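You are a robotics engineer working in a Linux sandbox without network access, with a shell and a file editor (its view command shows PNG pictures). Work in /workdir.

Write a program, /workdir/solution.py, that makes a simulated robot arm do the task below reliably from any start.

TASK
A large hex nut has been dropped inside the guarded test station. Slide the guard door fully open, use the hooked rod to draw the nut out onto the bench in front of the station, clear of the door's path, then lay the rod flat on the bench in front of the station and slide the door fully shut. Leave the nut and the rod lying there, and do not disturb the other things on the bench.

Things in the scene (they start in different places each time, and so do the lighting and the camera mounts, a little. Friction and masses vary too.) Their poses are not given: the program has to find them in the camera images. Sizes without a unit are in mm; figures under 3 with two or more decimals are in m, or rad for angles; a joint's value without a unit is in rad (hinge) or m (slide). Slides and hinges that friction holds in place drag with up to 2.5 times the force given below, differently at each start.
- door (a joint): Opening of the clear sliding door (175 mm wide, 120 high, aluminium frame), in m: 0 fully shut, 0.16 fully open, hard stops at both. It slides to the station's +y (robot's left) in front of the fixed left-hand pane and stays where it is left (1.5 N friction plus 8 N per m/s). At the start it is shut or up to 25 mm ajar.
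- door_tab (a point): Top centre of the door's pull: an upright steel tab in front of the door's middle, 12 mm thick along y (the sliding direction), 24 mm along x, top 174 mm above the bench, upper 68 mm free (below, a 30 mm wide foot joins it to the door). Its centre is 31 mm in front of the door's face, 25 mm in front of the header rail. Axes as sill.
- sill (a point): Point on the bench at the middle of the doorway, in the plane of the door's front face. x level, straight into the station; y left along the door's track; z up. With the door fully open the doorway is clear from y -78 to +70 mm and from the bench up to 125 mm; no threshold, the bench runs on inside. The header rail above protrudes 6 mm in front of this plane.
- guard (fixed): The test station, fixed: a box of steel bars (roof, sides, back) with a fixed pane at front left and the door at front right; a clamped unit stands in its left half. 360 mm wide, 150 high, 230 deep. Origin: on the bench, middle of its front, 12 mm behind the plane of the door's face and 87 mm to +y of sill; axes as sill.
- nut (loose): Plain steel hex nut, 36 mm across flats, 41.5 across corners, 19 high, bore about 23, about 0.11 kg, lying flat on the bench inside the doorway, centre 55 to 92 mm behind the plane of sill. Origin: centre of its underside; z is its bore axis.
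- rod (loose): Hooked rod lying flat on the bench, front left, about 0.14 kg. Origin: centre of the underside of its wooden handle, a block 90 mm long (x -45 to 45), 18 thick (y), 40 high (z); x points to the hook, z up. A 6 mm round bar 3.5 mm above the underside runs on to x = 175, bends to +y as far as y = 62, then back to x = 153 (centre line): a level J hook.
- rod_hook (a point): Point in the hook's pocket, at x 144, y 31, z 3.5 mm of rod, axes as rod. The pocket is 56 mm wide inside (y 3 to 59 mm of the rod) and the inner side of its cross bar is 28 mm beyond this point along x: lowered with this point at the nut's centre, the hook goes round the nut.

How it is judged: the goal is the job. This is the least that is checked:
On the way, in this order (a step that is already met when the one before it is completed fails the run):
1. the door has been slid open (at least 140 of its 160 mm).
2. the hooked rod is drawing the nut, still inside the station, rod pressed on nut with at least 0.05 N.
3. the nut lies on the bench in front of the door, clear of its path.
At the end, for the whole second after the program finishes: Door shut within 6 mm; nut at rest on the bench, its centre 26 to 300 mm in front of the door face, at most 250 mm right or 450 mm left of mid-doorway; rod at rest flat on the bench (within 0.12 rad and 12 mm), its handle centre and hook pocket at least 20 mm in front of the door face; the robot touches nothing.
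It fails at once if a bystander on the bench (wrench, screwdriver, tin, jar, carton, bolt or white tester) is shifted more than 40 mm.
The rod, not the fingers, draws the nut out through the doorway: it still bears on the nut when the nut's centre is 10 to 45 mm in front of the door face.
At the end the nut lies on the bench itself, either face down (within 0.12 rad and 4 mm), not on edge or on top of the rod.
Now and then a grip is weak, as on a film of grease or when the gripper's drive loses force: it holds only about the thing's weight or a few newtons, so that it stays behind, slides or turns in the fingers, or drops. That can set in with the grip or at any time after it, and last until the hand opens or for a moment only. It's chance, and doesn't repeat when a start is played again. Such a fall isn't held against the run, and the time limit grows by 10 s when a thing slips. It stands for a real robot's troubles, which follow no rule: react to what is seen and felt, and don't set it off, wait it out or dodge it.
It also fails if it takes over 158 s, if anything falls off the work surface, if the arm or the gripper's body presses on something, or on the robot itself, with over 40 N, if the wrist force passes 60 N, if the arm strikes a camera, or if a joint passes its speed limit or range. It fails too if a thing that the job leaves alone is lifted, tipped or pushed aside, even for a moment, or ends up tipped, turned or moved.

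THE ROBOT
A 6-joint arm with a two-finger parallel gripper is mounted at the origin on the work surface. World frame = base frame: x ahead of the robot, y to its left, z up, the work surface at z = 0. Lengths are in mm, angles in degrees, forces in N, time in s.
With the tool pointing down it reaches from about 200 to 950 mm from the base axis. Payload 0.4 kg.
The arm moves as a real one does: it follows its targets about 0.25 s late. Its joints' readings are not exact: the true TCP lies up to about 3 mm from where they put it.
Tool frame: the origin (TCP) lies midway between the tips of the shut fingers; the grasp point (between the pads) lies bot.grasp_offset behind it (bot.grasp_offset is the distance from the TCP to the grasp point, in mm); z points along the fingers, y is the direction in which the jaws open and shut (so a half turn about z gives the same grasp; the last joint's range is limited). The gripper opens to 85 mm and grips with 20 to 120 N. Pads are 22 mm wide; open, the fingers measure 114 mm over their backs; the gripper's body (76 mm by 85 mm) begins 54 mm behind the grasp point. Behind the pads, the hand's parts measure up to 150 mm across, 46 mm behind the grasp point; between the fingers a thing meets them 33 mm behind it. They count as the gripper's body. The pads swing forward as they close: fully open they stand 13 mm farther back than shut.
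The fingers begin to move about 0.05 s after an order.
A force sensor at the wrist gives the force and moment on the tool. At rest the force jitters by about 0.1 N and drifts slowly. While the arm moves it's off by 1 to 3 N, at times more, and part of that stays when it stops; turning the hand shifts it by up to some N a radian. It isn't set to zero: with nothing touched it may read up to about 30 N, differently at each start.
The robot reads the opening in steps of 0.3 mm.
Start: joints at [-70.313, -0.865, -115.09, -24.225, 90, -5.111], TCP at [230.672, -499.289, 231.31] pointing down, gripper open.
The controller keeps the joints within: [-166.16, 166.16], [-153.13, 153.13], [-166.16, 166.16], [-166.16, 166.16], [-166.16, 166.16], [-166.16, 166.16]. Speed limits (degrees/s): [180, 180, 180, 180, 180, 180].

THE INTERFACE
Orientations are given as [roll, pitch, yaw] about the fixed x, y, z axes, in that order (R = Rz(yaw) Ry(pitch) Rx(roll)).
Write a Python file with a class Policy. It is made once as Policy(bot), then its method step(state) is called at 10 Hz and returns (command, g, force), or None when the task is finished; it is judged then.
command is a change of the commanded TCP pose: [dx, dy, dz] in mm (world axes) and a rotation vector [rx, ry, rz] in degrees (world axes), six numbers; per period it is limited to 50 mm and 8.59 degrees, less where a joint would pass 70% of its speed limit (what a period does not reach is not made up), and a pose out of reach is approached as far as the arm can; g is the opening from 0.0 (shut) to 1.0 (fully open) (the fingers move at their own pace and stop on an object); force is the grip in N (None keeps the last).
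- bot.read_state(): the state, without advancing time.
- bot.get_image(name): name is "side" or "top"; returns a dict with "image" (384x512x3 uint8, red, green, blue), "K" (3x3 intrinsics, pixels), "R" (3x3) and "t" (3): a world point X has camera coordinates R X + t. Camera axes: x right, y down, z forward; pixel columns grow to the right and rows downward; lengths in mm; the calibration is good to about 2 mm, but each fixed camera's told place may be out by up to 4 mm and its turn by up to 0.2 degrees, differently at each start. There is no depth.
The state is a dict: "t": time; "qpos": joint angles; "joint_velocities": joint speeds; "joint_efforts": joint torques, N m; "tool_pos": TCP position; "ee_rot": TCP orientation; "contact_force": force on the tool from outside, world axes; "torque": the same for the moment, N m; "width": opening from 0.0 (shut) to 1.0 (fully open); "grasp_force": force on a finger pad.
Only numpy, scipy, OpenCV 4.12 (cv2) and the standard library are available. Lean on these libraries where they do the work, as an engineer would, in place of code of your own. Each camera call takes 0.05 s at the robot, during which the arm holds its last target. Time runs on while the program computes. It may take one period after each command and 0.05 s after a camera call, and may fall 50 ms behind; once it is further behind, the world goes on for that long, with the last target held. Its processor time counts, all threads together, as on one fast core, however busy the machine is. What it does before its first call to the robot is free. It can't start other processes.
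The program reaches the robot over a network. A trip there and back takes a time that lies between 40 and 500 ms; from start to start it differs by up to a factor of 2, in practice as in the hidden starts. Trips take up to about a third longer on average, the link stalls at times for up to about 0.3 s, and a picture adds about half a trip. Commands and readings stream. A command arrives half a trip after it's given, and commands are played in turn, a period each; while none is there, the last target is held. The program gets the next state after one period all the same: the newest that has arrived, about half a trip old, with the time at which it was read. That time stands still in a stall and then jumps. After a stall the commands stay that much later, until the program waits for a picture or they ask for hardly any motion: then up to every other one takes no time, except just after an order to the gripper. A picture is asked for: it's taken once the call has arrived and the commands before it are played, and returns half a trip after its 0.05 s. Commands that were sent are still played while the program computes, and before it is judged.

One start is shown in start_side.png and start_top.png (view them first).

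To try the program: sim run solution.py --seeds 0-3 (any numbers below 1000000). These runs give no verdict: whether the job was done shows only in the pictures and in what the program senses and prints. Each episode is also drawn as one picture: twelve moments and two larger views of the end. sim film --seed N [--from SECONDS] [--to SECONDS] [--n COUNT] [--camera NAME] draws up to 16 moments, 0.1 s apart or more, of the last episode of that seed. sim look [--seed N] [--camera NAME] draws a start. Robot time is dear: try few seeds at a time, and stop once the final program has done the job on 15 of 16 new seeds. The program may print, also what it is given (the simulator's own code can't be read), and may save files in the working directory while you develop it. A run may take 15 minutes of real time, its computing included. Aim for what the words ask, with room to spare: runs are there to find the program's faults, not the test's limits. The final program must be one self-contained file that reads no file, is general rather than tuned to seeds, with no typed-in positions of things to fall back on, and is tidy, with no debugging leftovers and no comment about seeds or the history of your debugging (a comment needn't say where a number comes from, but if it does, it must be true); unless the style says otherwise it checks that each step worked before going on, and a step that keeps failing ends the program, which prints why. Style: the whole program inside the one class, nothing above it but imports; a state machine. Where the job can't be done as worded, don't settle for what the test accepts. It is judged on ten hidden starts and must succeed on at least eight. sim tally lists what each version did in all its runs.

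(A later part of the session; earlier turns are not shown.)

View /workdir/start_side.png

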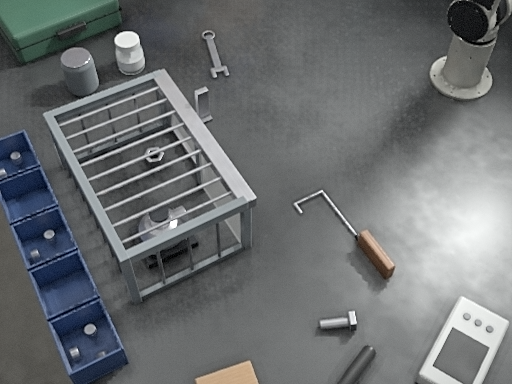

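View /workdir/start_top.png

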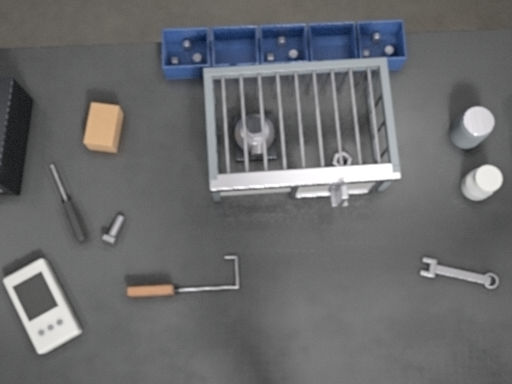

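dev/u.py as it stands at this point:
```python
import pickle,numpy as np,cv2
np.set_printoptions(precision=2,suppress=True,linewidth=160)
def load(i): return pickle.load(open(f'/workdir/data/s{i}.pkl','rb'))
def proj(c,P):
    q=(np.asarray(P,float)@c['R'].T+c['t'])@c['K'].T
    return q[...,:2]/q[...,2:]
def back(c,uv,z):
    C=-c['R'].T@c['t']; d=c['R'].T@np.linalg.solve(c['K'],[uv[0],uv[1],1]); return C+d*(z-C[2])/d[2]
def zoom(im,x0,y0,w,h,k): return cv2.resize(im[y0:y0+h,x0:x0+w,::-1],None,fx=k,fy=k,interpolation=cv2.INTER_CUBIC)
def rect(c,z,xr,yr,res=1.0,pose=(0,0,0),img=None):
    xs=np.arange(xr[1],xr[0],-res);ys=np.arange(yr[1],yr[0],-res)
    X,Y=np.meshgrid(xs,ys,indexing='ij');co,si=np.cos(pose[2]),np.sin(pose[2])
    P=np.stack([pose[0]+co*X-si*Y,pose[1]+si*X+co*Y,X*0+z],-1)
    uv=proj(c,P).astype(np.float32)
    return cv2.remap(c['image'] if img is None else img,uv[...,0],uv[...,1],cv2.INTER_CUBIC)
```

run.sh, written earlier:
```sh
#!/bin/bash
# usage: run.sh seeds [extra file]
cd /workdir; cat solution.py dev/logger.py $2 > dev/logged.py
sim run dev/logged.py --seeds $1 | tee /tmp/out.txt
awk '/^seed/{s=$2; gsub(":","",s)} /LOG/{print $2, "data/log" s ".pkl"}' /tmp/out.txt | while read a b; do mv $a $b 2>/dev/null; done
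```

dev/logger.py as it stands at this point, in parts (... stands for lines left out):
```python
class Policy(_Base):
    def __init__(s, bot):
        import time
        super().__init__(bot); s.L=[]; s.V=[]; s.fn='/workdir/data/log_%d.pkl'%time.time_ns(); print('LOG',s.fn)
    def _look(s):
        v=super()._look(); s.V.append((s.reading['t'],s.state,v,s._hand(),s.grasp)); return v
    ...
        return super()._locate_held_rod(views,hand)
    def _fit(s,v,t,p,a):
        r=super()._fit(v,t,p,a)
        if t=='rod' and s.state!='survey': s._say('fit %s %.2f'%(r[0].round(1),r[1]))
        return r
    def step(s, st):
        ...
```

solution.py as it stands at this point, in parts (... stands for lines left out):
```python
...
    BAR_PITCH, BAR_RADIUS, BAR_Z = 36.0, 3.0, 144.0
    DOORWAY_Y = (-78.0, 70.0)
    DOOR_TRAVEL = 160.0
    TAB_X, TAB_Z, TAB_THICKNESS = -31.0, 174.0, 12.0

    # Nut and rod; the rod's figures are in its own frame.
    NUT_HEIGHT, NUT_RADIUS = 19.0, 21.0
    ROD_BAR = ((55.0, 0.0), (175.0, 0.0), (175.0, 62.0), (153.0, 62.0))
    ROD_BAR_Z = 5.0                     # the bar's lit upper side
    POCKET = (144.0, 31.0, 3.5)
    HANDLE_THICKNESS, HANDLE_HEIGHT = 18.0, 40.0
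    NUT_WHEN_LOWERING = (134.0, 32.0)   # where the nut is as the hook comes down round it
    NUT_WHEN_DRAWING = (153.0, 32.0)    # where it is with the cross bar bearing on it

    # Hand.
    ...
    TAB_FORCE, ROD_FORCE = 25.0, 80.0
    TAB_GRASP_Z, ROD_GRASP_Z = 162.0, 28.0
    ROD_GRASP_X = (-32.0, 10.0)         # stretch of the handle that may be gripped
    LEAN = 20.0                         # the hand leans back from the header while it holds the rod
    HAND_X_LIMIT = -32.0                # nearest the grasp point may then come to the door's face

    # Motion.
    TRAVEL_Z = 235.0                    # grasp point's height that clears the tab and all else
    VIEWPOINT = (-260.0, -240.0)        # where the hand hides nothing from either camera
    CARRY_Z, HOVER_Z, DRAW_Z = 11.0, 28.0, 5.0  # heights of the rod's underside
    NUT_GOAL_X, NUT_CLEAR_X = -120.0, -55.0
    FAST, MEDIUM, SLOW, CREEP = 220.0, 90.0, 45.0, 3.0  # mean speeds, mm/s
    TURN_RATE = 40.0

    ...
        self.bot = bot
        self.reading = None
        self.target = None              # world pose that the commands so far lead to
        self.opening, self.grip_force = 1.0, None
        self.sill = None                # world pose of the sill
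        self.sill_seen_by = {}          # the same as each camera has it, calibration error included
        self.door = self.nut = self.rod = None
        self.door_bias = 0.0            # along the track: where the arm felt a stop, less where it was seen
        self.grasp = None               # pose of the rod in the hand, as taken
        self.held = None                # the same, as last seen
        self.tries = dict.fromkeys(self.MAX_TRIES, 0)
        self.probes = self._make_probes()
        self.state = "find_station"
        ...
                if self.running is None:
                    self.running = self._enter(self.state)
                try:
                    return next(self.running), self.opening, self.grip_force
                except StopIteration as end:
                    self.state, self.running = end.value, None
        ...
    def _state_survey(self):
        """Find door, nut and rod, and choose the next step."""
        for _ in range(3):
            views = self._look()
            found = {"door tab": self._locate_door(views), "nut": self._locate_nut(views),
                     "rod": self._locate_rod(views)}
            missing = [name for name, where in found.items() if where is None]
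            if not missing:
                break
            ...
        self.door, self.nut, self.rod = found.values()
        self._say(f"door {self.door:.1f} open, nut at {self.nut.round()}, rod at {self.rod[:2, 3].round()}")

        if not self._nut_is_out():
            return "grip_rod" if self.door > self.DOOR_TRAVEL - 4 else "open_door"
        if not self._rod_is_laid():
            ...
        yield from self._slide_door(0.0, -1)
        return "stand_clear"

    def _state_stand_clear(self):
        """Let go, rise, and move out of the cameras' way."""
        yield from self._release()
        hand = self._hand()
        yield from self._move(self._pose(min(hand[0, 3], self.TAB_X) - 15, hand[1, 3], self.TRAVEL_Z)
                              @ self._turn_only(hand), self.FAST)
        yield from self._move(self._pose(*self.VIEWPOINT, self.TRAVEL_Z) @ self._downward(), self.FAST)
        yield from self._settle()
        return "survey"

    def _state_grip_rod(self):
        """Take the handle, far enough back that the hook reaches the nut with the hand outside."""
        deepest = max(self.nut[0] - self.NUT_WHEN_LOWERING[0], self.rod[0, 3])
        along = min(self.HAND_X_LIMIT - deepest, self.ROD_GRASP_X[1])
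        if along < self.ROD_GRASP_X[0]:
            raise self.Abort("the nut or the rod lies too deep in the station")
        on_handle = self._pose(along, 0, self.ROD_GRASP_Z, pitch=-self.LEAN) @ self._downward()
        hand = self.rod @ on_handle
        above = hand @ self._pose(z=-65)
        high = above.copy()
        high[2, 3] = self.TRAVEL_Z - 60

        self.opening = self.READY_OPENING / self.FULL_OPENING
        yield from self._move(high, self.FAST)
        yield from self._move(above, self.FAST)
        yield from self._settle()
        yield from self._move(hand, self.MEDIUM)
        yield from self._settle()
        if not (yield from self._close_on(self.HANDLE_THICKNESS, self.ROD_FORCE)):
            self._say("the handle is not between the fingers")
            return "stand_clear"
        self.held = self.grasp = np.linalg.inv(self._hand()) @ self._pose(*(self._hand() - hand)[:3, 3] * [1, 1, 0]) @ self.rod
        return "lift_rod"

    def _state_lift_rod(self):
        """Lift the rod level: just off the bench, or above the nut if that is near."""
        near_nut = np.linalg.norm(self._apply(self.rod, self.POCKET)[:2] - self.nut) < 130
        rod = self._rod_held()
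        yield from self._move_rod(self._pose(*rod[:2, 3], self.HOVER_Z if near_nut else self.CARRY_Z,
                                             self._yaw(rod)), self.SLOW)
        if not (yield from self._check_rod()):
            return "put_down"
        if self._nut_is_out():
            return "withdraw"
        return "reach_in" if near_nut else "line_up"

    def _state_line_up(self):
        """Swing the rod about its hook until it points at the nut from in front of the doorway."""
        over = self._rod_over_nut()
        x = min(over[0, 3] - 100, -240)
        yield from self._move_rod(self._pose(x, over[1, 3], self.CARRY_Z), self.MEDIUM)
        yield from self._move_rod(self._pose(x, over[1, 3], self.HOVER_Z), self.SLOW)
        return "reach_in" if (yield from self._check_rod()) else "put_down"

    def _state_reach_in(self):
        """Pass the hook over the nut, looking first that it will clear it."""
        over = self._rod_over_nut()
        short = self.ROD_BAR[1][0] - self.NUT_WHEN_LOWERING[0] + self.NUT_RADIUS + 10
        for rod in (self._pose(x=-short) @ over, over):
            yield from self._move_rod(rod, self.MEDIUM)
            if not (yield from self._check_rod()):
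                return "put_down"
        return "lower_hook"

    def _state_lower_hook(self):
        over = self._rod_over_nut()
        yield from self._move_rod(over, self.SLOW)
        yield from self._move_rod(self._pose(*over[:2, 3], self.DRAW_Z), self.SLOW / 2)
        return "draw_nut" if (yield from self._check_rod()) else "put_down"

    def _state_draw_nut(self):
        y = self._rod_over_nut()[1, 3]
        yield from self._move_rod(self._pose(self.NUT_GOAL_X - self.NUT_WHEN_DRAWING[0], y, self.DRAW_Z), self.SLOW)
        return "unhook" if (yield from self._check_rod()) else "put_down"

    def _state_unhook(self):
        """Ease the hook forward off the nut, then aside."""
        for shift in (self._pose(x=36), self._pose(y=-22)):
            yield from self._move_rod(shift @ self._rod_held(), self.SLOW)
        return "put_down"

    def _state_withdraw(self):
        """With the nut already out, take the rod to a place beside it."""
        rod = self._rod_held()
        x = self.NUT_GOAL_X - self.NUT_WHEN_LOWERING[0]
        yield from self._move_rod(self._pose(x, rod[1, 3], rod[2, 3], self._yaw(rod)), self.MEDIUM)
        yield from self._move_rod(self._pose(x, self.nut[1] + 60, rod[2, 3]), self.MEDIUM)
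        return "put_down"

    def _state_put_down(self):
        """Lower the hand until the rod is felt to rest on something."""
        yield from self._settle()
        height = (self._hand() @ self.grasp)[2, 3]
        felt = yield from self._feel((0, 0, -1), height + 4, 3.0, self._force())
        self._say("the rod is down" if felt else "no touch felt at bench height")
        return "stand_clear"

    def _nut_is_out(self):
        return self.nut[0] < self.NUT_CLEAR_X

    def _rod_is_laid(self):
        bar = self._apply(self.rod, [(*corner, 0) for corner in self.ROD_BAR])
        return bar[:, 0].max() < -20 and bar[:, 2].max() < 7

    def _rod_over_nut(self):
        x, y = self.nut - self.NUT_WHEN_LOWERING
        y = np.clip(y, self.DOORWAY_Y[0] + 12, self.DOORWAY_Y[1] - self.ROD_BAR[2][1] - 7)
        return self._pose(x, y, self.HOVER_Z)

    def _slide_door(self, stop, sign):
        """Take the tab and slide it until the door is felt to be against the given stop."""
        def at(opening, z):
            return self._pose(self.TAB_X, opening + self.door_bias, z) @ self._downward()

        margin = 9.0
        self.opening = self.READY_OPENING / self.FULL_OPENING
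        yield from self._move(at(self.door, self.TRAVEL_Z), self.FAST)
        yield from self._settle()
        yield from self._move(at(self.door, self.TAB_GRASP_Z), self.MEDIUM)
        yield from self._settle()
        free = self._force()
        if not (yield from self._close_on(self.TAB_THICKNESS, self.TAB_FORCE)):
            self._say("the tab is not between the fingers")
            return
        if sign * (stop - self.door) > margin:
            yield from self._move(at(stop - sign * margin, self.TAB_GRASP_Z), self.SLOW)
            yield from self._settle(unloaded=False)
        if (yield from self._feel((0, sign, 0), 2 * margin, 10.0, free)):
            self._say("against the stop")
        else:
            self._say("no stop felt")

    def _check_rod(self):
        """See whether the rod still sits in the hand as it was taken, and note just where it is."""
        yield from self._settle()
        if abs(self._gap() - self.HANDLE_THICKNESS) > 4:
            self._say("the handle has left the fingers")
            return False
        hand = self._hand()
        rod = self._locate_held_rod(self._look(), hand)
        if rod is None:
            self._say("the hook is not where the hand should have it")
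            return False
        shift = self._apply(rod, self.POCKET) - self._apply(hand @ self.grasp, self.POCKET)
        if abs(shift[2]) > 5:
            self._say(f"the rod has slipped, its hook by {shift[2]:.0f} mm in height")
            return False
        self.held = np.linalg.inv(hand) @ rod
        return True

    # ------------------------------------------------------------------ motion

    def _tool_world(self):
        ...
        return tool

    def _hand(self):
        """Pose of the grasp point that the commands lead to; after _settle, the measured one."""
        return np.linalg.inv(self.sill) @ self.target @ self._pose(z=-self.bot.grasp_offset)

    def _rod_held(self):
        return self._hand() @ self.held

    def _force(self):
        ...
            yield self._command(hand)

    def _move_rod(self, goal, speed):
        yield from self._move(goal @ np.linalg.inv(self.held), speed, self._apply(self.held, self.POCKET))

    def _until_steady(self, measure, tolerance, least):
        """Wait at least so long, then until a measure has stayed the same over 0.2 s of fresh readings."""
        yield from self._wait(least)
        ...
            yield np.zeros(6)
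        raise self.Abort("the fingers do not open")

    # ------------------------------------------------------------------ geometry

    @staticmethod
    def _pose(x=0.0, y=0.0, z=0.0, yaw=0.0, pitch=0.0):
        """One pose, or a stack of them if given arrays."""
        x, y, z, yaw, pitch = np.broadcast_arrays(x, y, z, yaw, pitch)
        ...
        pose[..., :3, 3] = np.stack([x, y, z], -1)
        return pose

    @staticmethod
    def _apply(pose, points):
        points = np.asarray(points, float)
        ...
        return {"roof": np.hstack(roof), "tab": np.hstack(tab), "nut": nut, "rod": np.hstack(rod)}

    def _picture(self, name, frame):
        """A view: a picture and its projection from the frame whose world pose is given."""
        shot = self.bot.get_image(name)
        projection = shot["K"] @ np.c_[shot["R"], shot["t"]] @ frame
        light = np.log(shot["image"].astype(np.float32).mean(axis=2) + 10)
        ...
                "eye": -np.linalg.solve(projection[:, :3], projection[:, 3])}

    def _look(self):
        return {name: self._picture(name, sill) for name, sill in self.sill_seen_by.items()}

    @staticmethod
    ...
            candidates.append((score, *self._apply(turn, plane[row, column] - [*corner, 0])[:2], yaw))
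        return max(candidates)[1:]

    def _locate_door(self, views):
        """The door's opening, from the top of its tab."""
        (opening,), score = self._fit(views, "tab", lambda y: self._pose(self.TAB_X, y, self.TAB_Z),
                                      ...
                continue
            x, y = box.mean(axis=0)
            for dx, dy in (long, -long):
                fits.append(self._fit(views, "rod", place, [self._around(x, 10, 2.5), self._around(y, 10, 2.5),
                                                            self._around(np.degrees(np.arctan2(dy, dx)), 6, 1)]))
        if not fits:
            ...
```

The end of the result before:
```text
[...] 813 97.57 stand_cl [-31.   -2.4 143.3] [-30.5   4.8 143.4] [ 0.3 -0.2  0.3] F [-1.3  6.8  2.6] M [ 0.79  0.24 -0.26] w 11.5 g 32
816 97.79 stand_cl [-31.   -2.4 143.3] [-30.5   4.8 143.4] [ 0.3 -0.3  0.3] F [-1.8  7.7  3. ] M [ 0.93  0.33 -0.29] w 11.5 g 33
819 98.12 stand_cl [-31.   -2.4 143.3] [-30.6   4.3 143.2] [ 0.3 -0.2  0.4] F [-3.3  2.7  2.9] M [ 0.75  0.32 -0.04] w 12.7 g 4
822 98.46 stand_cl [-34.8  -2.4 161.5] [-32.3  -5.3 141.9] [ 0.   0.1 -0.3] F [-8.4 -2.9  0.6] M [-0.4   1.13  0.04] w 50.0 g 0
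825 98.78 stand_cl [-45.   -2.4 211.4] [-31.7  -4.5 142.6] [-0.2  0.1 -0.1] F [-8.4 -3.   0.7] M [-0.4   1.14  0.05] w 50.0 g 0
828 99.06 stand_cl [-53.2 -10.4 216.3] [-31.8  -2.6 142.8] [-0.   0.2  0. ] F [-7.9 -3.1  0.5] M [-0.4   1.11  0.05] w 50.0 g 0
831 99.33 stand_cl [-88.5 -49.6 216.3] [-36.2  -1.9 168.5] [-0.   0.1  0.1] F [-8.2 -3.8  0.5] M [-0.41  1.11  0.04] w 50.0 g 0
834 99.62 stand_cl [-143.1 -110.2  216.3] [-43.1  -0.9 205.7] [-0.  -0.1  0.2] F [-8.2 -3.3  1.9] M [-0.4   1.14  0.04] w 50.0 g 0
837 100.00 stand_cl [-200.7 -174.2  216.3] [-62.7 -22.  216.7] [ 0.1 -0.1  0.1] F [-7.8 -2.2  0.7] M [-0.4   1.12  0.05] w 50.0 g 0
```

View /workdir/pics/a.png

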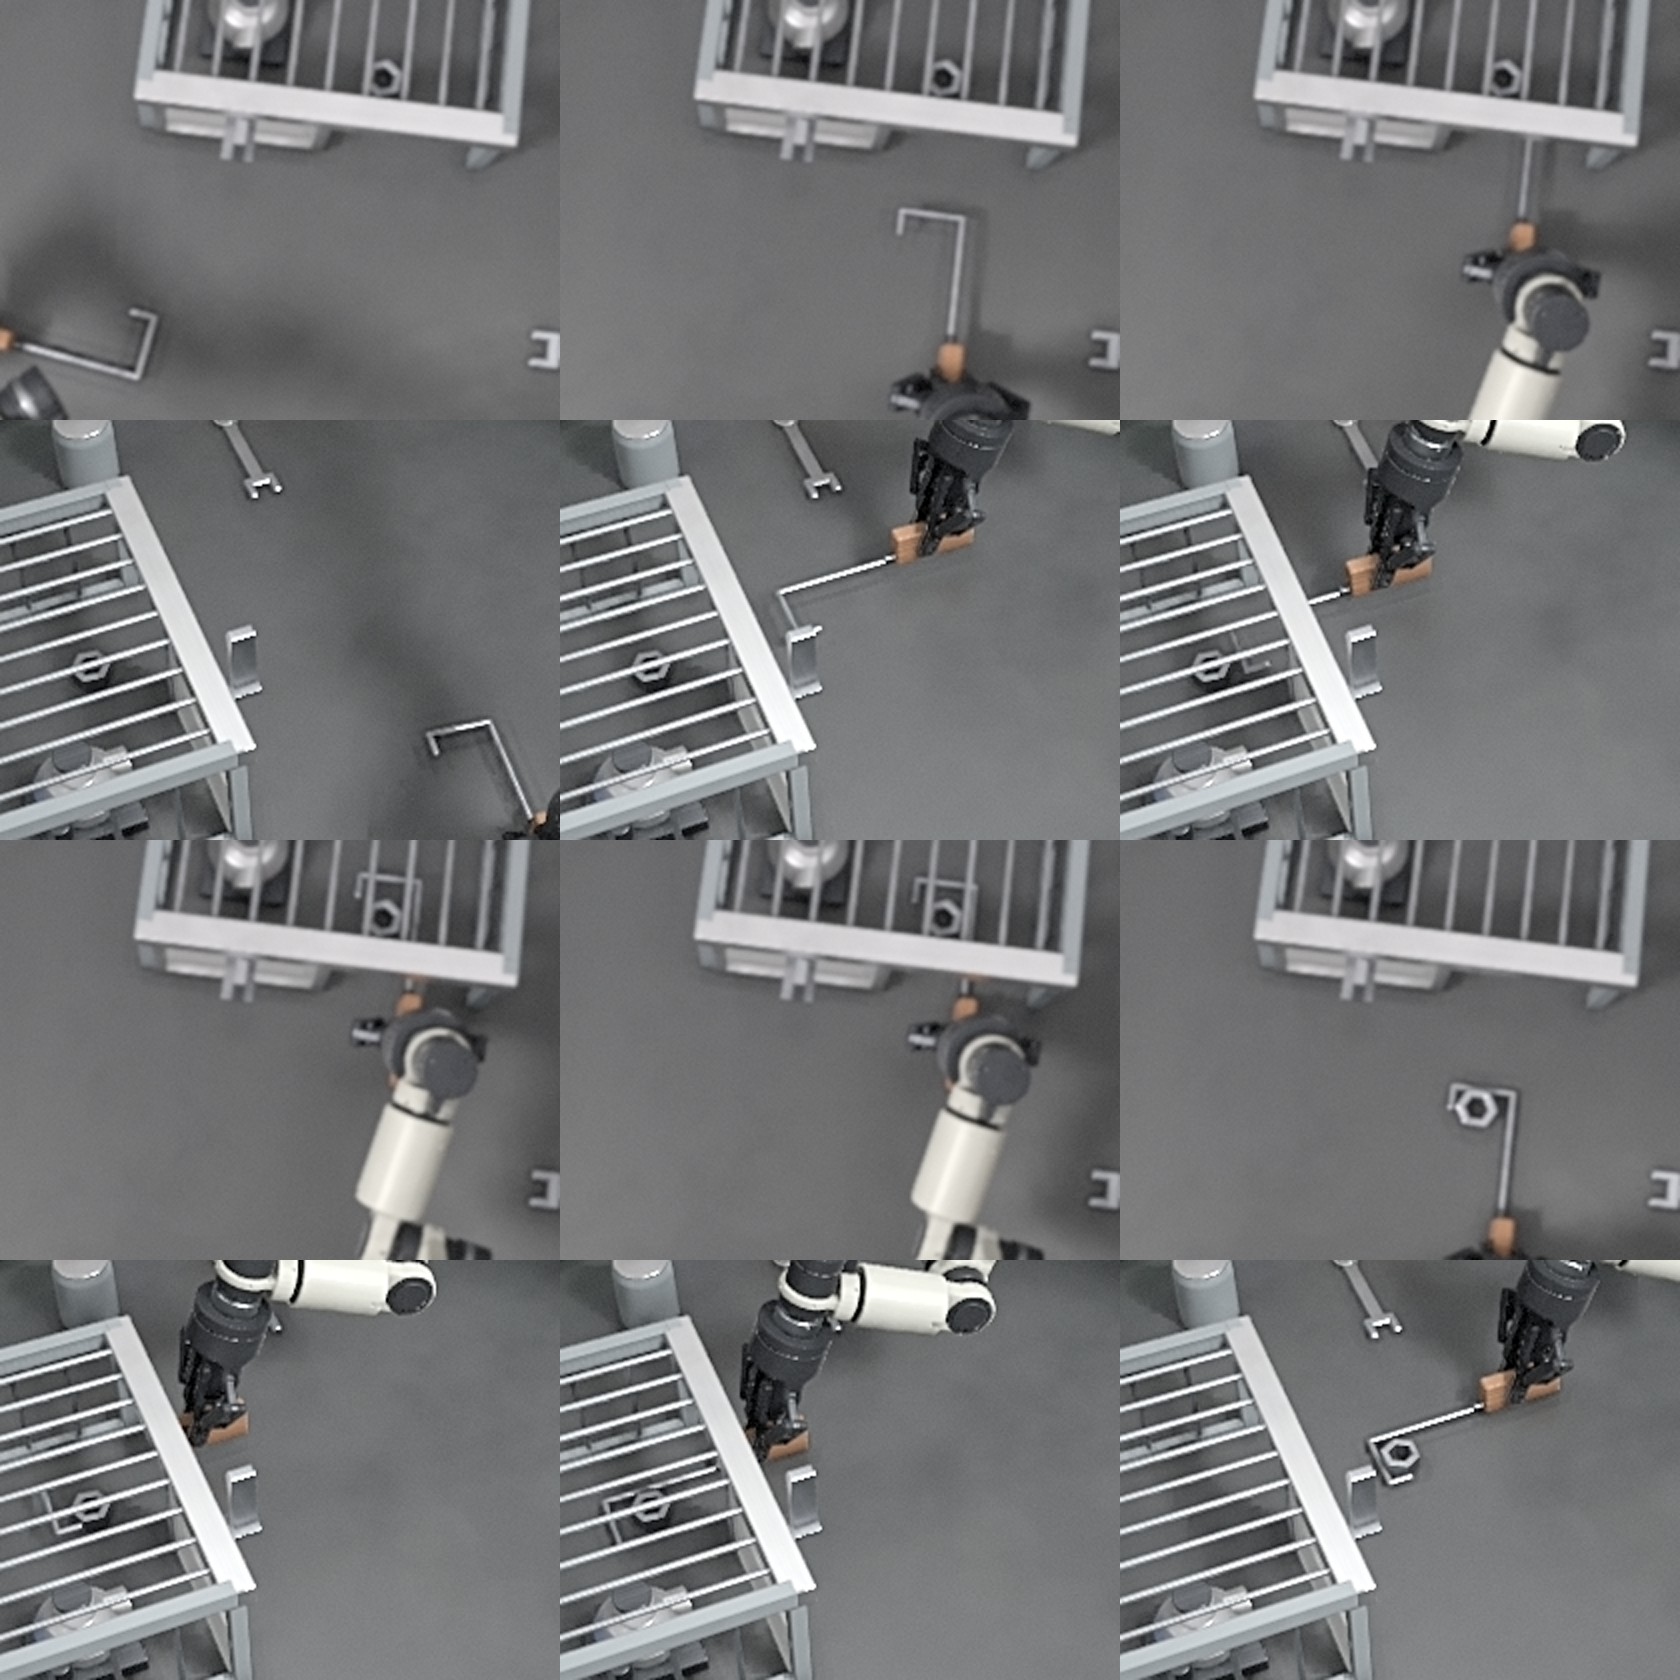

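```bash
cd /workdir; python3 - <<'E'
s=open('solution.py').read()
def R(a,b):
    global s
    assert s.count(a)==1,(s.count(a),a)
    s=s.replace(a,b)
def between(a,b,new):
    global s
    i=s.index(a);j=s.index(b,i);s=s[:i]+new+s[j:]
R("    TAB_X, TAB_Z, TAB_THICKNESS = -31.0, 174.0, 12.0\n","    TAB_X, TAB_Y, TAB_Z = -31.0, 4.5, 174.0  # top of the tab with the door shut\n    TAB_THICKNESS = 12.0\n")
R("11.0, 28.0, 5.0  #","12.0, 30.0, 6.0  #")
R("220.0, 90.0, 45.0, 3.0","240.0, 100.0, 55.0, 7.0")
R("        self.door_bias = 0.0            # along the track: where the arm felt a stop, less where it was seen\n","")
R("        self.door = self.nut = self.rod = None\n","        self.views = None               # the latest pictures\n        self.door = self.nut = self.rod = None\n")
R("""        self.grasp = None               # pose of the rod in the hand, as taken
        self.held = None                # the same, as last seen
""","""        self.grasp = None               # pose of the rod in the hand
""")
R("""            views = self._look()
            found = {"door tab": self._locate_door(views), "nut": self._locate_nut(views),
                     "rod": self._locate_rod(views)}
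""","""            self._look()
            found = {"door tab": self._locate_door(), "nut": self._locate_nut(), "rod": self._locate_rod()}
""")
R("if not self._nut_is_out():","if not self._is_out(self.nut):")
between("    def _state_stand_clear","    def _rod_is_laid",'''    def _state_stand_clear(self):
        """Let go, rise, and move out of the cameras' way."""
        yield from self._release()
        raised = self._hand()
        raised[0, 3], raised[2, 3] = min(raised[0, 3], self.TAB_X) - 15, self.TRAVEL_Z
        yield from self._move(raised, self.FAST)
        yield from self._move(self._pose(*self.VIEWPOINT, self.TRAVEL_Z) @ self.DOWNWARD, self.FAST)
        return "survey"

    def _state_grip_rod(self):
        """Take the handle, far enough back that the hook reaches the nut with the hand outside."""
        deepest = max(self.nut[0] - self.NUT_WHEN_LOWERING[0], self.rod[0, 3])
        along = min(self.HAND_X_LIMIT - deepest, self.ROD_GRASP_X[1])
        if along < self.ROD_GRASP_X[0]:
            raise self.Abort("the nut or the rod lies too deep in the station")
        on_handle = self._pose(along, 0, self.ROD_GRASP_Z, pitch=-self.LEAN) @ self.DOWNWARD
        hand = self.rod @ on_handle
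        above = hand @ self._pose(z=-60)

        self.opening = self.READY_OPENING
        yield from self._move(self._pose(z=80) @ above, self.FAST)
        yield from self._move(above, self.FAST)
        yield from self._align()
        yield from self._move(hand, self.MEDIUM)
        yield from self._settle()
        if not (yield from self._close_on(self.HANDLE_THICKNESS, self.ROD_FORCE)):
            self._say("the handle is not between the fingers")
            return "stand_clear"
        self.grasp = np.linalg.inv(on_handle)
        return "lift_rod"

    def _state_lift_rod(self):
        """Lift the rod level: just off the bench, or above the nut if that is near."""
        pocket = self._apply(self.rod, self.POCKET)
        near_nut = pocket[0] > -50 or np.linalg.norm(pocket[:2] - self.nut) < 130
        height = self.HOVER_Z if near_nut else self.CARRY_Z
        yield from self._move_rod(self._pose(*self.rod[:2, 3], height, self._yaw(self.rod)), self.SLOW)
        if not (yield from self._check_rod()):
            return "put_down"
        if self._is_out(self.nut):
            return "withdraw"
        return "reach_in" if near_nut else "line_up"

    def _state_line_up(self):
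        """Swing the rod about its hook until it points at the nut from in front of the doorway."""
        x, y = self._rod_over_nut()
        x = min(x - 100, -240)
        yield from self._move_rod(self._pose(x, y, self.CARRY_Z), self.MEDIUM)
        yield from self._move_rod(self._pose(x, y, self.HOVER_Z), self.SLOW)
        return "reach_in" if (yield from self._check_rod()) else "put_down"

    def _state_reach_in(self):
        """Bring the cross bar just over the nut's near rim, so that a sunken hook cannot push the nut far."""
        y = self._rod_over_nut()[1]
        x = self.nut[0] - self.NUT_RADIUS / 2 - self.ROD_BAR[1][0]
        yield from self._move_rod(self._pose(x, y, self.HOVER_Z), self.MEDIUM)
        return "hook_nut" if (yield from self._check_rod()) else "put_down"

    def _state_hook_nut(self):
        """Pass the hook on over the nut and lower it round it."""
        over = self._pose(*self._rod_over_nut(), self.HOVER_Z)
        if (over @ np.linalg.inv(self.grasp))[0, 3] > self.HAND_X_LIMIT + 10:
            self._say("the nut is out of reach with this grip")
            return "put_down"
        yield from self._move_rod(over, self.MEDIUM)
        yield from self._settle()
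        if (yield from self._feel((0, 0, -1), self.HOVER_Z - self.DRAW_Z, 4.0)):
            self._say("the rod has come down on something")
            return "put_down"
        return "draw_nut" if (yield from self._check_rod()) else "put_down"

    def _state_draw_nut(self):
        x, y = self.NUT_GOAL_X - self.NUT_WHEN_DRAWING_X, self._rod_held()[1, 3]
        yield from self._move_rod(self._pose(x, y, self.DRAW_Z), self.SLOW)
        if not (yield from self._check_rod()):
            return "put_down"
        if not self._is_out(self._locate_nut()):
            self._say("the nut has not come out with the hook")
            return "put_down"
        return "unhook"

    def _state_unhook(self):
        """Ease the hook forward off the nut, then aside."""
        for shift in (self._pose(x=36), self._pose(y=-22)):
            yield from self._move_rod(shift @ self._rod_held(), self.SLOW)
        return "put_down"

    def _state_withdraw(self):
        """With the nut already out, take the rod to a place beside it."""
        rod = self._rod_held()
        x = self.NUT_GOAL_X - self.NUT_WHEN_LOWERING[0]
        yield from self._move_rod(self._pose(x, rod[1, 3], rod[2, 3], self._yaw(rod)), self.MEDIUM)
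        yield from self._move_rod(self._pose(x, self.nut[1] + 60, rod[2, 3]), self.MEDIUM)
        return "put_down"

    def _state_put_down(self):
        """Lower the rod until it is felt to rest, then slacken the fingers, which keep it upright as it settles."""
        yield from self._settle()
        if self._holds(self.HANDLE_THICKNESS):
            if not (yield from self._feel((0, 0, -1), self._rod_held()[2, 3] + 3, 3.0)):
                self._say("no touch felt at bench height")
            self.opening = self.HANDLE_THICKNESS + 6
            yield from self._wait(0.5)
        return "stand_clear"

    # ------------------------------------------------------------------ parts of states

    def _is_out(self, nut):
        return nut is not None and nut[0] < self.NUT_CLEAR_X

''')
between("    def _rod_over_nut","    # ------------------------------------------------------------------ motion",'''    def _rod_over_nut(self):
        """The rod's x and y that put the hook round the nut, kept clear of the doorway's sides."""
        x, y = self.nut - self.NUT_WHEN_LOWERING
        return x, np.clip(y, self.DOORWAY_Y[0] + 12, self.DOORWAY_Y[1] - self.ROD_BAR[2][1] - 7)

    def _slide_door(self, stop, sign):
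        """Take the tab and slide it until the door is felt to be against the given stop."""
        def at(opening, z):
            return self._pose(self.TAB_X, self.TAB_Y + opening, z) @ self.DOWNWARD

        margin = 4.0
        self.opening = self.READY_OPENING
        yield from self._move(at(self.door, self.TRAVEL_Z), self.FAST)
        yield from self._align()
        yield from self._move(at(self.door, self.TAB_GRASP_Z), self.MEDIUM)
        yield from self._settle()
        if not (yield from self._close_on(self.TAB_THICKNESS, self.TAB_FORCE)):
            self._say("the tab is not between the fingers")
            return
        yield from self._move(at(stop - sign * margin, self.TAB_GRASP_Z), self.SLOW)
        yield from self._settle()
        felt = yield from self._feel((0, sign, 0), margin + 12, 5.0)
        self._say("against the stop" if felt else "no stop felt")

    def _check_rod(self):
        """See whether the rod still sits level in the hand, and note just where it is."""
        yield from self._settle()
        if not self._holds(self.HANDLE_THICKNESS):
            self._say("the handle has left the fingers")
            return False
        self._look()
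        seen = self._locate_held_rod()
        if seen is None:
            self._say("the hook is not where the hand should have it")
            return False
        dx, dy, sink = seen
        if abs(sink) > 7:
            self._say(f"the rod has slipped: its hook has sunk {sink:.0f} mm")
            return False
        self.grasp = np.linalg.inv(self._hand()) @ self._pose(dx, dy) @ self._rod_held()
        return True

''')
R('''"""Pose of the grasp point that the commands lead to; after _settle, the measured one."""''','''"""Pose of the grasp point that the commands so far lead to."""''')
R("return self._hand() @ self.held","return self._hand() @ self.grasp")
R("np.linalg.inv(self.held), speed, self._apply(self.held, self.POCKET))","np.linalg.inv(self.grasp), speed, self._apply(self.grasp, self.POCKET))")
between("    def _until_steady","    # ------------------------------------------------------------------ geometry",'''    def _until(self, condition, seconds):
        """Wait for a condition, at most so long. Returns whether it came about."""
        for _ in range(round(seconds / self.PERIOD)):
            if condition():
                return True
            yield np.zeros(6)
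        return condition()

    def _until_steady(self, measure, tolerance):
        """Wait until a measure has stayed the same over fresh readings."""
        since, value = self.reading["t"], measure()
        for _ in range(30):
            yield np.zeros(6)
            if np.linalg.norm(measure() - value) > tolerance:
                since, value = self.reading["t"], measure()
            elif self.reading["t"] - since > 0.15:
                return

    def _settle(self):
        """Wait for the arm to arrive and stop."""
        yield from self._until(lambda: np.linalg.norm(self.reading["tool_pos"] - self.target[:3, 3]) < 4, 2.0)
        yield from self._until_steady(lambda: self.reading["tool_pos"], 0.4)

    def _align(self):
        """In free space: count further moves from where the arm has really got to."""
        yield from self._settle()
        self.target = self._tool_world()

    def _feel(self, direction, reach, threshold):
        """Creep at most so far along a direction. Returns whether the force against it rose by the threshold."""
        direction, free = np.array(direction, float), self._force()

        def touching():
            return (free - self._force()) @ direction > threshold

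        count = int(reach / (self.CREEP * self.PERIOD)) + 1
        for _ in range(count):
            if touching():
                return True
            yield self._command(self._pose(*direction * reach / count) @ self._hand())
        return (yield from self._until(touching, 1.3))

    def _holds(self, thickness):
        return abs(self._gap() - thickness) < 4

    def _close_on(self, thickness, force):
        self.opening, self.grip_force = 0.0, force
        yield from self._until(lambda: self._gap() < thickness + 4, 3.0)
        yield from self._until_steady(self._gap, 0.4)
        return self._holds(thickness)

    def _release(self):
        self.opening = self.READY_OPENING
        if not (yield from self._until(lambda: self._gap() > self.READY_OPENING - 10, 3.0)):
            raise self.Abort("the fingers do not open")

''')
between("    @staticmethod\n    def _downward","    @staticmethod\n    def _yaw","")
R("    LEAN = 20.0 ","    DOWNWARD = np.diag([1.0, -1.0, -1.0, 1.0])  # pointing down, jaws along y\n    LEAN = 20.0 ")
R("    NUT_WHEN_DRAWING = (153.0, 32.0)    # where it is with the cross bar bearing on it","    NUT_WHEN_DRAWING_X = 153.0          # where it is with the cross bar bearing on it")
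R("self.opening, self.grip_force = 1.0, None","self.opening, self.grip_force = self.FULL_OPENING, None")
R("return next(self.running), self.opening, self.grip_force","return next(self.running), self.opening / self.FULL_OPENING, self.grip_force")
R("        return {name: self._picture(name, sill)","        self.views = {name: self._picture(name, sill)")
between("    def _fit(","    @staticmethod\n    def _around",'''    def _fit(self, views, thing, place, axes, penalty=0.0):
        """Best match over the grid of place()'s arguments, refined. Returns the arguments and the score.

        The penalty, per unit of each argument, holds at zero what the pictures leave open.
        """
        def score(arguments):
            return self._match(views, thing, place(*arguments.T)) - penalty * np.abs(arguments).sum(axis=1)

        grid = np.stack(np.meshgrid(*axes), -1).reshape(-1, len(axes))
        start = grid[score(grid).argmax()]
        simplex = start + np.vstack([np.zeros(len(axes)), np.diag([axis[1] - axis[0] for axis in axes]) / 2])
        best = optimize.minimize(lambda arguments: -score(arguments[None])[0], start, method="Nelder-Mead",
                                 options={"initial_simplex": simplex, "xatol": 0.05, "fatol": 1e-3, "maxfev": 120})
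        return best.x, -best.fun

''')
i=s.index("    def _locate_door");s=s[:i]+'''    def _locate_door(self):
        """The door's opening, from the top of its tab."""
        (opening,), score = self._fit(self.views, "tab", lambda y: self._pose(self.TAB_X, self.TAB_Y + y, self.TAB_Z),
                                      [np.arange(-4, self.DOOR_TRAVEL + 5)])
        return opening if score > 0.2 else None

    def _locate_nut(self):
        """The nut's x and y, in line with the doorway, inside or out."""
        place, score = self._fit(self.views, "nut", lambda x, y: self._pose(x, y, self.NUT_HEIGHT),
                                 [np.arange(-220, 190, 2.5), np.arange(*self.DOORWAY_Y, 2.5)])
        return place if score > 0.25 else None

    def _find_handles(self):
        """Centre and long side of each wood-coloured patch of about the handle's size, seen from above."""
        top = self.views["top"]
        red, _, blue = cv2.split(top["colour"].astype(np.float32))
        warmth = (red - blue) / (red + blue + 30)
        labels, _ = ndimage.label(warmth > np.median(warmth) + 0.13)
        for label in 1 + np.flatnonzero(np.bincount(labels.ravel())[1:] > 100):
            box = cv2.boxPoints(cv2.minAreaRect(cv2.findNonZero((labels == label).astype(np.uint8))))
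            box = np.array([self._unproject(top, corner, 0.75 * self.HANDLE_HEIGHT)[:2] for corner in box])
            short, long = sorted((box[1] - box[0], box[2] - box[1]), key=np.linalg.norm)
            if 60 < np.linalg.norm(long) < 125 and np.linalg.norm(short) < 50:
                yield box.mean(axis=0), long

    def _locate_rod(self):
        """The pose of the rod at rest: a handle with the hooked bar at one end, flat or propped on the nut."""
        def place(x, y, yaw, pitch=0.0):
            return self._pose(x, y, self.HANDLE_LENGTH / 2 * np.abs(np.radians(pitch)), yaw, pitch)

        fits = [self._fit(self.views, "rod", place, [self._around(x, 10, 2.5), self._around(y, 7.5, 2.5),
                                                     self._around(np.degrees(np.arctan2(dy, dx)), 6, 1), (-5, 0)])
                for (x, y), long in self._find_handles() for dx, dy in (long, -long)]
        if not fits:
            return None
        (x, y, yaw, _), _ = max(fits, key=lambda fit: fit[1])
        fit, score = self._fit(self.views, "rod", place, [self._around(x, 6, 2), self._around(y, 6, 2),
                                                          self._around(yaw, 2, 1), np.arange(-9, 1)])
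        if score < 0.25:
            return None
        return place(*fit) if fit[3] < -2 else place(*fit[:3])

    def _locate_held_rod(self):
        """How far the rod is seen off its expected place in x and y, and its hook sunk by turning between the pads."""
        hand = self._hand()
        lever = np.linalg.norm(self._apply(self.grasp, (*self.ROD_BAR[1], 0)))

        def place(dx, dy, sink):
            return self._pose(dx, dy) @ hand @ self._pose(pitch=-np.degrees(sink / lever)) @ self.grasp

        fit, score = self._fit(self.views, "rod", place,
                               [self._around(0, 14, 2), self._around(0, 12, 2), np.arange(-24, 38, 2)], penalty=0.003)
        return fit if score > 0.2 else None
'''
R("    HANDLE_THICKNESS, HANDLE_HEIGHT = 18.0, 40.0","    HANDLE_LENGTH, HANDLE_THICKNESS, HANDLE_HEIGHT = 90.0, 18.0, 40.0")
R("self._around(y, 7.5, 2.5)","self._around(y, 10, 2.5)")
open('solution.py','w').write(s)
E
cat > dev/logger.py <<'E'


_Base = Policy
class Policy(_Base):
    def __init__(s, bot):
        import time
        super().__init__(bot); s.L=[]; s.V=[]; s.fn='/workdir/data/log_%d.pkl'%time.time_ns(); print('LOG',s.fn)
    def _look(s):
        super()._look(); s.V.append((s.reading['t'],s.state,s.views,s._hand(),s.grasp))
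    def _fit(s,v,t,p,a,penalty=0.):
        r=super()._fit(v,t,p,a,penalty)
        if penalty: s._say('fit %s %.2f'%(r[0].round(1),r[1]))
        s.sc=getattr(s,'sc',{}); s.sc[t]=round(float(r[1]),2)
        return r
    def _say(s,t): super()._say(t+(' '+str(s.sc) if s.state=='survey' else ''))
    def step(s, st):
        r=super().step(st)
        s.L.append((s.state,dict(st),s.target.copy(),r))
        if r is None:
            import pickle; pickle.dump(dict(L=s.L,V=s.V,sill=s.sill),open(s.fn,'wb'))
        return r
E
cd dev; cat > vt.py <<'E'
import sys,time;sys.path.insert(0,'..')
from u import *
from solution import Policy
class Bot:
    grasp_offset=18.7
    def __init__(s,d,k=0): s.d=d;s.k=k
    def get_image(s,n): return s.d[n][s.k]
class P(Policy):
    def _fit(s,*a,**k):
        r=super()._fit(*a,**k); s.log.append((a[1],r[0],round(float(r[1]),2))); return r
    def _say(s,t): pass
if __name__=='__main__':
  for i in range(16):
    p=P(Bot(load(i),1));p.log=[];t=time.process_time()
    p._locate_station();t1=time.process_time();p._look();d=p._locate_door();n=p._locate_nut();r=p._locate_rod();t2=time.process_time()
    L=p.log
    im=p.views['top']['colour'].astype(float);w=(im[...,0]-im[...,2])/(im[...,0]+im[...,2]+30)
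    q=p.views['top']['projection']@np.r_[p._apply(r,(0,0,40)),1];q=(q[:2]/q[2]).round().astype(int)
    print(i,'%.2f %.2f'%(t1-t,t2-t1),'tab',*L[2][1:],'nut',*L[3][1:],'rod',*L[-1][1:],[l[2] for l in L[4:-1]],'warm %.2f %.2f'%(np.median(w),w[q[1],q[0]]))
E
python3 vt.py && cd .. && time dev/run.sh 1-4
```

```text
0 0.32 0.40 tab [22.] 0.57 nut [85.43 21.74] 0.67 rod [-234.68  408.19  -97.54   -0.1 ] 0.73 [0.73, -0.03] warm -0.00 0.22
1 0.20 0.38 tab [16.31] 0.55 nut [67.15 11.17] 0.65 rod [-203.07  303.75  -99.55   -0.37] 0.74 [0.74, -0.01] warm 0.00 0.20
2 0.20 0.38 tab [12.] 0.67 nut [77.87 11.05] 0.68 rod [-223.08  389.37  -94.22    0.18] 0.66 [0.66, -0.0] warm 0.01 0.23
3 0.21 0.39 tab [10.97] 0.6 nut [59.9  -5.11] 0.65 rod [-155.35  384.76  -90.69   -0.34] 0.72 [0.71, -0.01] warm 0.00 0.18
4 0.25 0.34 tab [7.22] 0.64 nut [91.26 20.07] 0.64 rod [-234.85  403.37  -76.8    -0.  ] 0.77 [0.77, -0.0] warm 0.00 0.24
5 0.21 0.40 tab [11.94] 0.58 nut [58.85 -4.89] 0.58 rod [-241.57  351.15  -94.54   -0.35] 0.7 [0.7, -0.07] warm 0.00 0.20
6 0.22 0.43 tab [-0.62] 0.55 nut [92.42  6.02] 0.72 rod [-193.    361.2   -78.38    0.52] 0.78 [0.78, -0.01] warm 0.01 0.24
7 0.22 0.40 tab [6.69] 0.75 nut [66.87 19.87] 0.65 rod [-196.98  300.2   -92.45   -0.19] 0.75 [0.75, 0.23] warm -0.00 0.19
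8 0.26 0.41 tab [4.75] 0.67 nut [87.24 -5.67] 0.7 rod [-189.03  316.51 -100.9    -0.44] 0.65 [0.65, -0.02] warm 0.01 0.23
9 0.22 0.41 tab [0.88] 0.6 nut [82.13 21.9 ] 0.7 rod [-210.11  412.21 -106.36    0.04] 0.73 [0.73, -0.01] warm 0.01 0.20
10 0.22 0.41 tab [15.12] 0.51 nut [ 74.31 -17.1 ] 0.66 rod [-245.25  424.49  -89.86    0.  ] 0.74 [0.74, -0.07] warm 0.00 0.20
11 0.21 0.42 tab [16.94] 0.66 nut [60.62 21.38] 0.62 rod [-184.8   359.58  -83.19   -0.07] 0.73 [0.73, 0.1] warm 0.01 0.24
12 0.23 0.45 tab [2.12] 0.71 nut [ 69.03 -13.42] 0.62 rod [-178.61  321.05  -84.35   -0.14] 0.79 [0.79, -0.01] warm -0.00 0.23
13 0.21 0.39 tab [1.88] 0.67 nut [58.34 22.06] 0.67 rod [-203.54  344.99  -77.53   -0.75] 0.74 [0.74, -0.02] warm 0.00 0.19
14 0.21 0.42 tab [16.44] 0.72 nut [79.92  0.57] 0.72 rod [-180.42  414.32 -107.25   -0.15] 0.76 [0.76, -0.08] warm 0.01 0.23
15 0.25 0.38 tab [13.25] 0.69 nut [ 77.08 -17.83] 0.63 rod [-231.23  335.52  -73.8     0.86] 0.78 [0.78, -0.01] warm -0.00 0.21
seed 1: ran (85.09 s, 2.95 s of it while the program computed)
  peaks (forces smoothed over 0.04 s; joint_speed as a share of its limit): {'wrist_N': 23.96, 'joint_speed': 0.6}
  printed:
    LOG /workdir/data/log_1799222645689605740.pkl
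      0.0 s  find_station: sill at (613, -39), turned -1.7
      0.0 s  survey: door 16.2 open, nut at [67. 11.], rod at [-203.  304.] {'roof': 0.62, 'tab': 0.55, 'nut': 0.65, 'rod': 0.74}
     15.5 s  open_door: against the stop
     19.1 s  survey: door 159.4 open, nut at [68. 11.], rod at [-203.  304.] {'roof': 0.62, 'tab': 0.6, 'nut': 0.67, 'rod': 0.74}
     30.4 s  lift_rod: fit [-0.4  0.  -0.3] 0.75
     36.3 s  line_up: fit [ 0.   1.8 -1.7] 0.67
     40.5 s  reach_in: fit [ 0.1 -0.  -3.7] 0.55
     49.0 s  hook_nut: fit [ 0.  -0.1 -0.3] 0.61
     55.3 s  draw_nut: fit [ 0.8  0.  -0.7] 0.55
     64.5 s  survey: door 159.3 open, nut at [-119.   17.], rod at [-235.  -43.] {'roof': 0.62, 'tab': 0.62, 'nut': 0.79, 'rod': 0.67}
     78.9 s  shut_door: against the stop
     81.8 s  survey: door 0.4 open, nut at [-119.   17.], rod at [-235.  -44.] {'roof': 0.62, 'tab': 0.54, 'nut': 0.79, 'rod': 0.67}
     81.8 s  survey: the job is done {'roof': 0.62, 'tab': 0.54, 'nut': 0.79, 'rod': 0.67}
seed 2: ran (85.58 s, 2.77 s of it while the program computed)
  peaks (forces smoothed over 0.04 s; joint_speed as a share of its limit): {'wrist_N': 21.39, 'joint_speed': 0.59}
  printed:
    LOG /workdir/data/log_1799222645723903997.pkl
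      0.0 s  find_station: sill at (620, -111), turned -5.7
      0.0 s  survey: door 12.1 open, nut at [78. 11.], rod at [-223.  389.] {'roof': 0.62, 'tab': 0.68, 'nut': 0.68, 'rod': 0.66}
     15.6 s  open_door: against the stop
     19.0 s  survey: door 159.5 open, nut at [78. 11.], rod at [-223.  389.] {'roof': 0.62, 'tab': 0.66, 'nut': 0.68, 'rod': 0.66}
     30.5 s  lift_rod: fit [ 3.8 -0.1  0.1] 0.73
     36.5 s  line_up: fit [ 5.6 -2.  -0.3] 0.77
     40.7 s  reach_in: fit [-0.1 -0.6 -1.7] 0.64
     49.2 s  hook_nut: fit [ 0.3 -0.4 -0.1] 0.69
     55.8 s  draw_nut: fit [-0.1  0.8  0.4] 0.62
     64.9 s  survey: door 159.0 open, nut at [-119.   18.], rod at [-235.  -43.] {'roof': 0.62, 'tab': 0.65, 'nut': 0.83, 'rod': 0.76}
     79.6 s  shut_door: against the stop
     82.5 s  survey: door 0.9 open, nut at [-119.   18.], rod at [-235.  -43.] {'roof': 0.62, 'tab': 0.7, 'nut': 0.83, 'rod': 0.8}
     82.5 s  survey: the job is done {'roof': 0.62, 'tab': 0.7, 'nut': 0.83, 'rod': 0.8}
seed 3: ran (94.99 s, 2.77 s of it while the program computed)
  peaks (forces smoothed over 0.04 s; joint_speed as a share of its limit): {'wrist_N': 19.87, 'joint_speed': 0.55}
  printed:
    LOG /workdir/data/log_1799222645656501801.pkl
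      0.0 s  find_station: sill at (621, -124), turned 1.0
      0.0 s  survey: door 11.1 open, nut at [60. -5.], rod at [-156.  385.] {'roof': 0.6, 'tab': 0.6, 'nut': 0.65, 'rod': 0.72}
     17.4 s  open_door: against the stop
     21.2 s  survey: door 159.7 open, nut at [60. -5.], rod at [-156.  385.] {'roof': 0.6, 'tab': 0.76, 'nut': 0.65, 'rod': 0.72}
     33.9 s  lift_rod: fit [ 1.9 -0.5 -0. ] 0.73
     40.6 s  line_up: fit [-1.  -4.8 -0.4] 0.72
     45.4 s  reach_in: fit [ 0.5 -0.2 -0.4] 0.57
     54.7 s  hook_nut: fit [-0.   0.3  0.1] 0.57
     61.8 s  draw_nut: fit [ 0.  -0.2  0.2] 0.55
     72.2 s  survey: door 159.6 open, nut at [-118.   -3.], rod at [-235.  -60.] {'roof': 0.6, 'tab': 0.78, 'nut': 0.8, 'rod': 0.71}
     88.0 s  shut_door: against the stop
     91.0 s  survey: door -0.6 open, nut at [-118.   -3.], rod at [-235.  -60.] {'roof': 0.6, 'tab': 0.61, 'nut': 0.8, 'rod': 0.73}
     91.0 s  survey: the job is done {'roof': 0.6, 'tab': 0.61, 'nut': 0.8, 'rod': 0.73}
seed 4: ran (89.98 s, 2.88 s of it while the program computed)
  peaks (forces smoothed over 0.04 s; joint_speed as a share of its limit): {'wrist_N': 22.16, 'joint_speed': 0.53}
  printed:
    LOG /workdir/data/log_1799222645665772201.pkl
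      0.0 s  find_station: sill at (627, -104), turned -3.9
      0.0 s  survey: door 7.1 open, nut at [91. 20.], rod at [-235.  403.] {'roof': 0.65, 'tab': 0.64, 'nut': 0.64, 'rod': 0.77}
     16.4 s  open_door: against the stop
     20.0 s  survey: door 159.3 open, nut at [91. 20.], rod at [-234.  403.] {'roof': 0.65, 'tab': 0.57, 'nut': 0.67, 'rod': 0.78}
     32.1 s  lift_rod: fit [-0.3 -0.1 -0. ] 0.76
     38.5 s  line_up: fit [-2.2 -0.1 -0.2] 0.58
     43.1 s  reach_in: fit [ 0.2 -1.   0.4] 0.51
     51.9 s  hook_nut: fit [ 0.  -0.1 -1.3] 0.63
     59.1 s  draw_nut: fit [ 0.4  1.2 -0.3] 0.48
     68.4 s  survey: door 159.2 open, nut at [-119.   27.], rod at [-236.  -34.] {'roof': 0.65, 'tab': 0.59, 'nut': 0.8, 'rod': 0.64}
     83.6 s  shut_door: against the stop
     86.6 s  survey: door 0.0 open, nut at [-119.   27.], rod at [-236.  -34.] {'roof': 0.65, 'tab': 0.63, 'nut': 0.81, 'rod': 0.66}
     86.6 s  survey: the job is done {'roof': 0.65, 'tab': 0.63, 'nut': 0.81, 'rod': 0.66}
seed 1 drawn, picture: /workdir/pics/film_21_1.png
seed 2 drawn, picture: /workdir/pics/film_21_2.png
seed 3 drawn, picture: /workdir/pics/film_21_3.png
seed 4 drawn, picture: /workdir/pics/film_21_4.png
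4 run

real	1m35.822s
user	0m0.031s
sys	0m0.027s
```

View /workdir/pics/film_21_4.png

```bash
cd /workdir; python3 - <<'E'
import pickle,numpy as np,collections
np.set_printoptions(precision=0,suppress=True,linewidth=150)
V=collections.defaultdict(list);Q=[]
for i in range(1,5):
    for s,st,tg,r in pickle.load(open(f'data/log{i}.pkl','rb'))['L']:
        V[s].append(abs(st['joint_velocities']));Q.append(st['qpos'])
for s in V: print(s,np.max(V[s],0))
print(np.min(Q,0),np.max(Q,0))
s=open('solution.py').read()
s=s.replace("np.median(warmth) + 0.13","np.median(warmth) + 0.1")
s=s.replace("[self._around(0, 14, 2), self._around(0, 12, 2), np.arange(-24, 38, 2)], penalty=0.003)","[self._around(0, 17.5, 2.5), self._around(0, 17.5, 2.5), np.arange(-20, 40, 2.5)], 0.003)")
open('solution.py','w').write(s)
E
```

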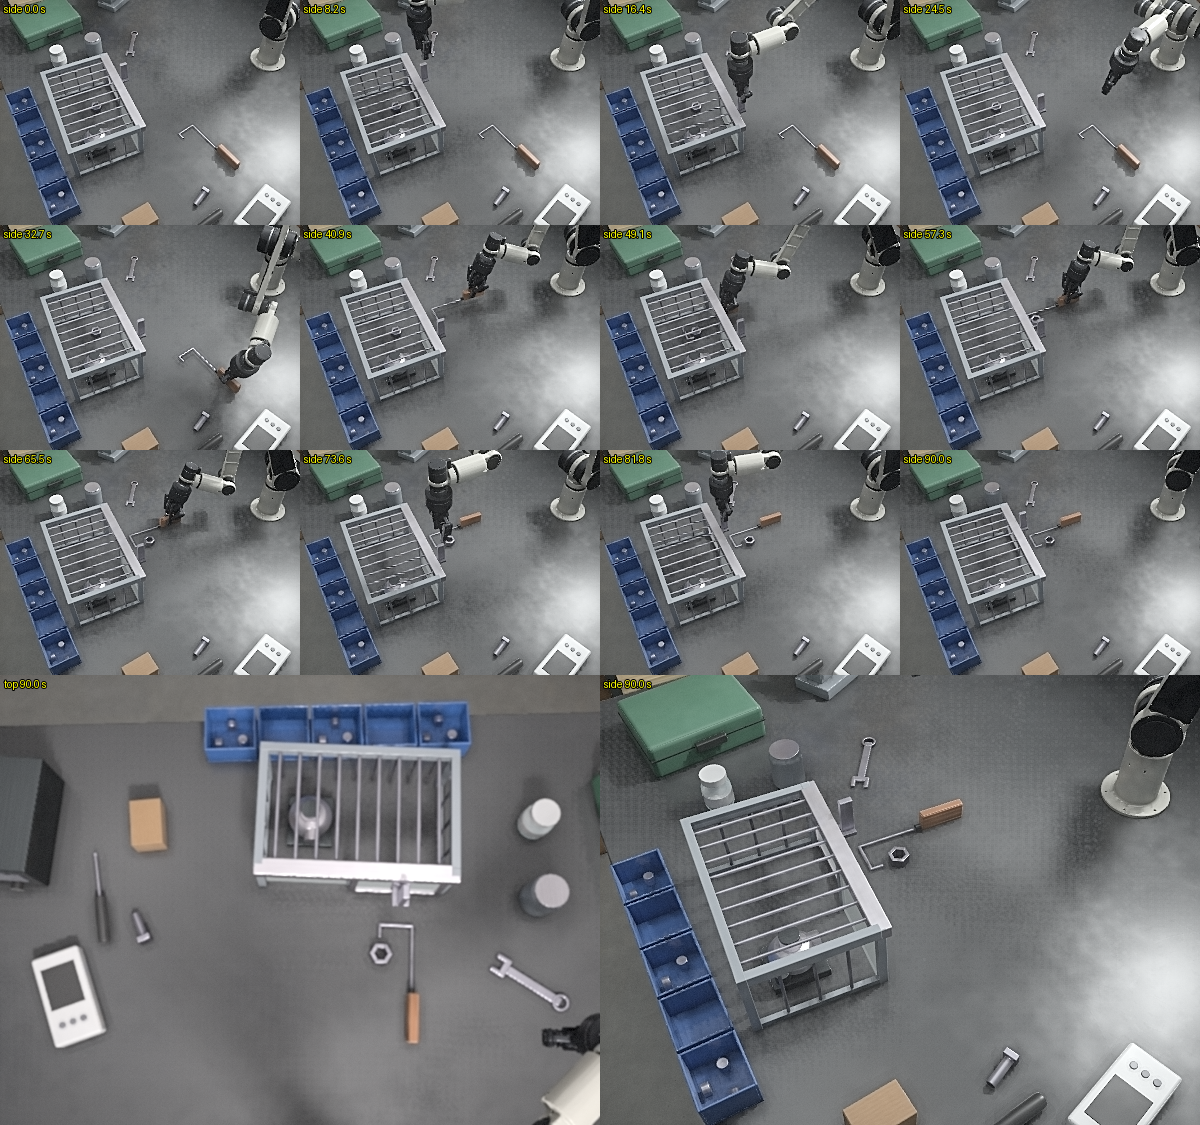

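```text
open_door [41. 16. 14. 14. 15.  6.]
stand_clear [40. 86. 21. 90. 10. 39.]
grip_rod [ 58.  31.  27.  24.  16. 107.]
lift_rod [0. 4. 1. 4. 1. 2.]
line_up [51. 16. 31. 62. 31. 98.]
reach_in [ 9.  9. 19.  9.  3.  8.]
hook_nut [ 5.  6. 13.  6.  1.  4.]
draw_nut [ 6.  4. 12.  8.  2. 20.]
unhook [6. 3. 8. 7. 2. 4.]
put_down [8. 3. 4. 4. 4. 6.]
shut_door [39. 22. 25. 27. 16. 38.]
done [34. 17. 13.  3.  2. 34.]
[ -70.  -34. -161. -114.   70.  -52.] [  39.   33. -107.  -18.  102.  137.]
```

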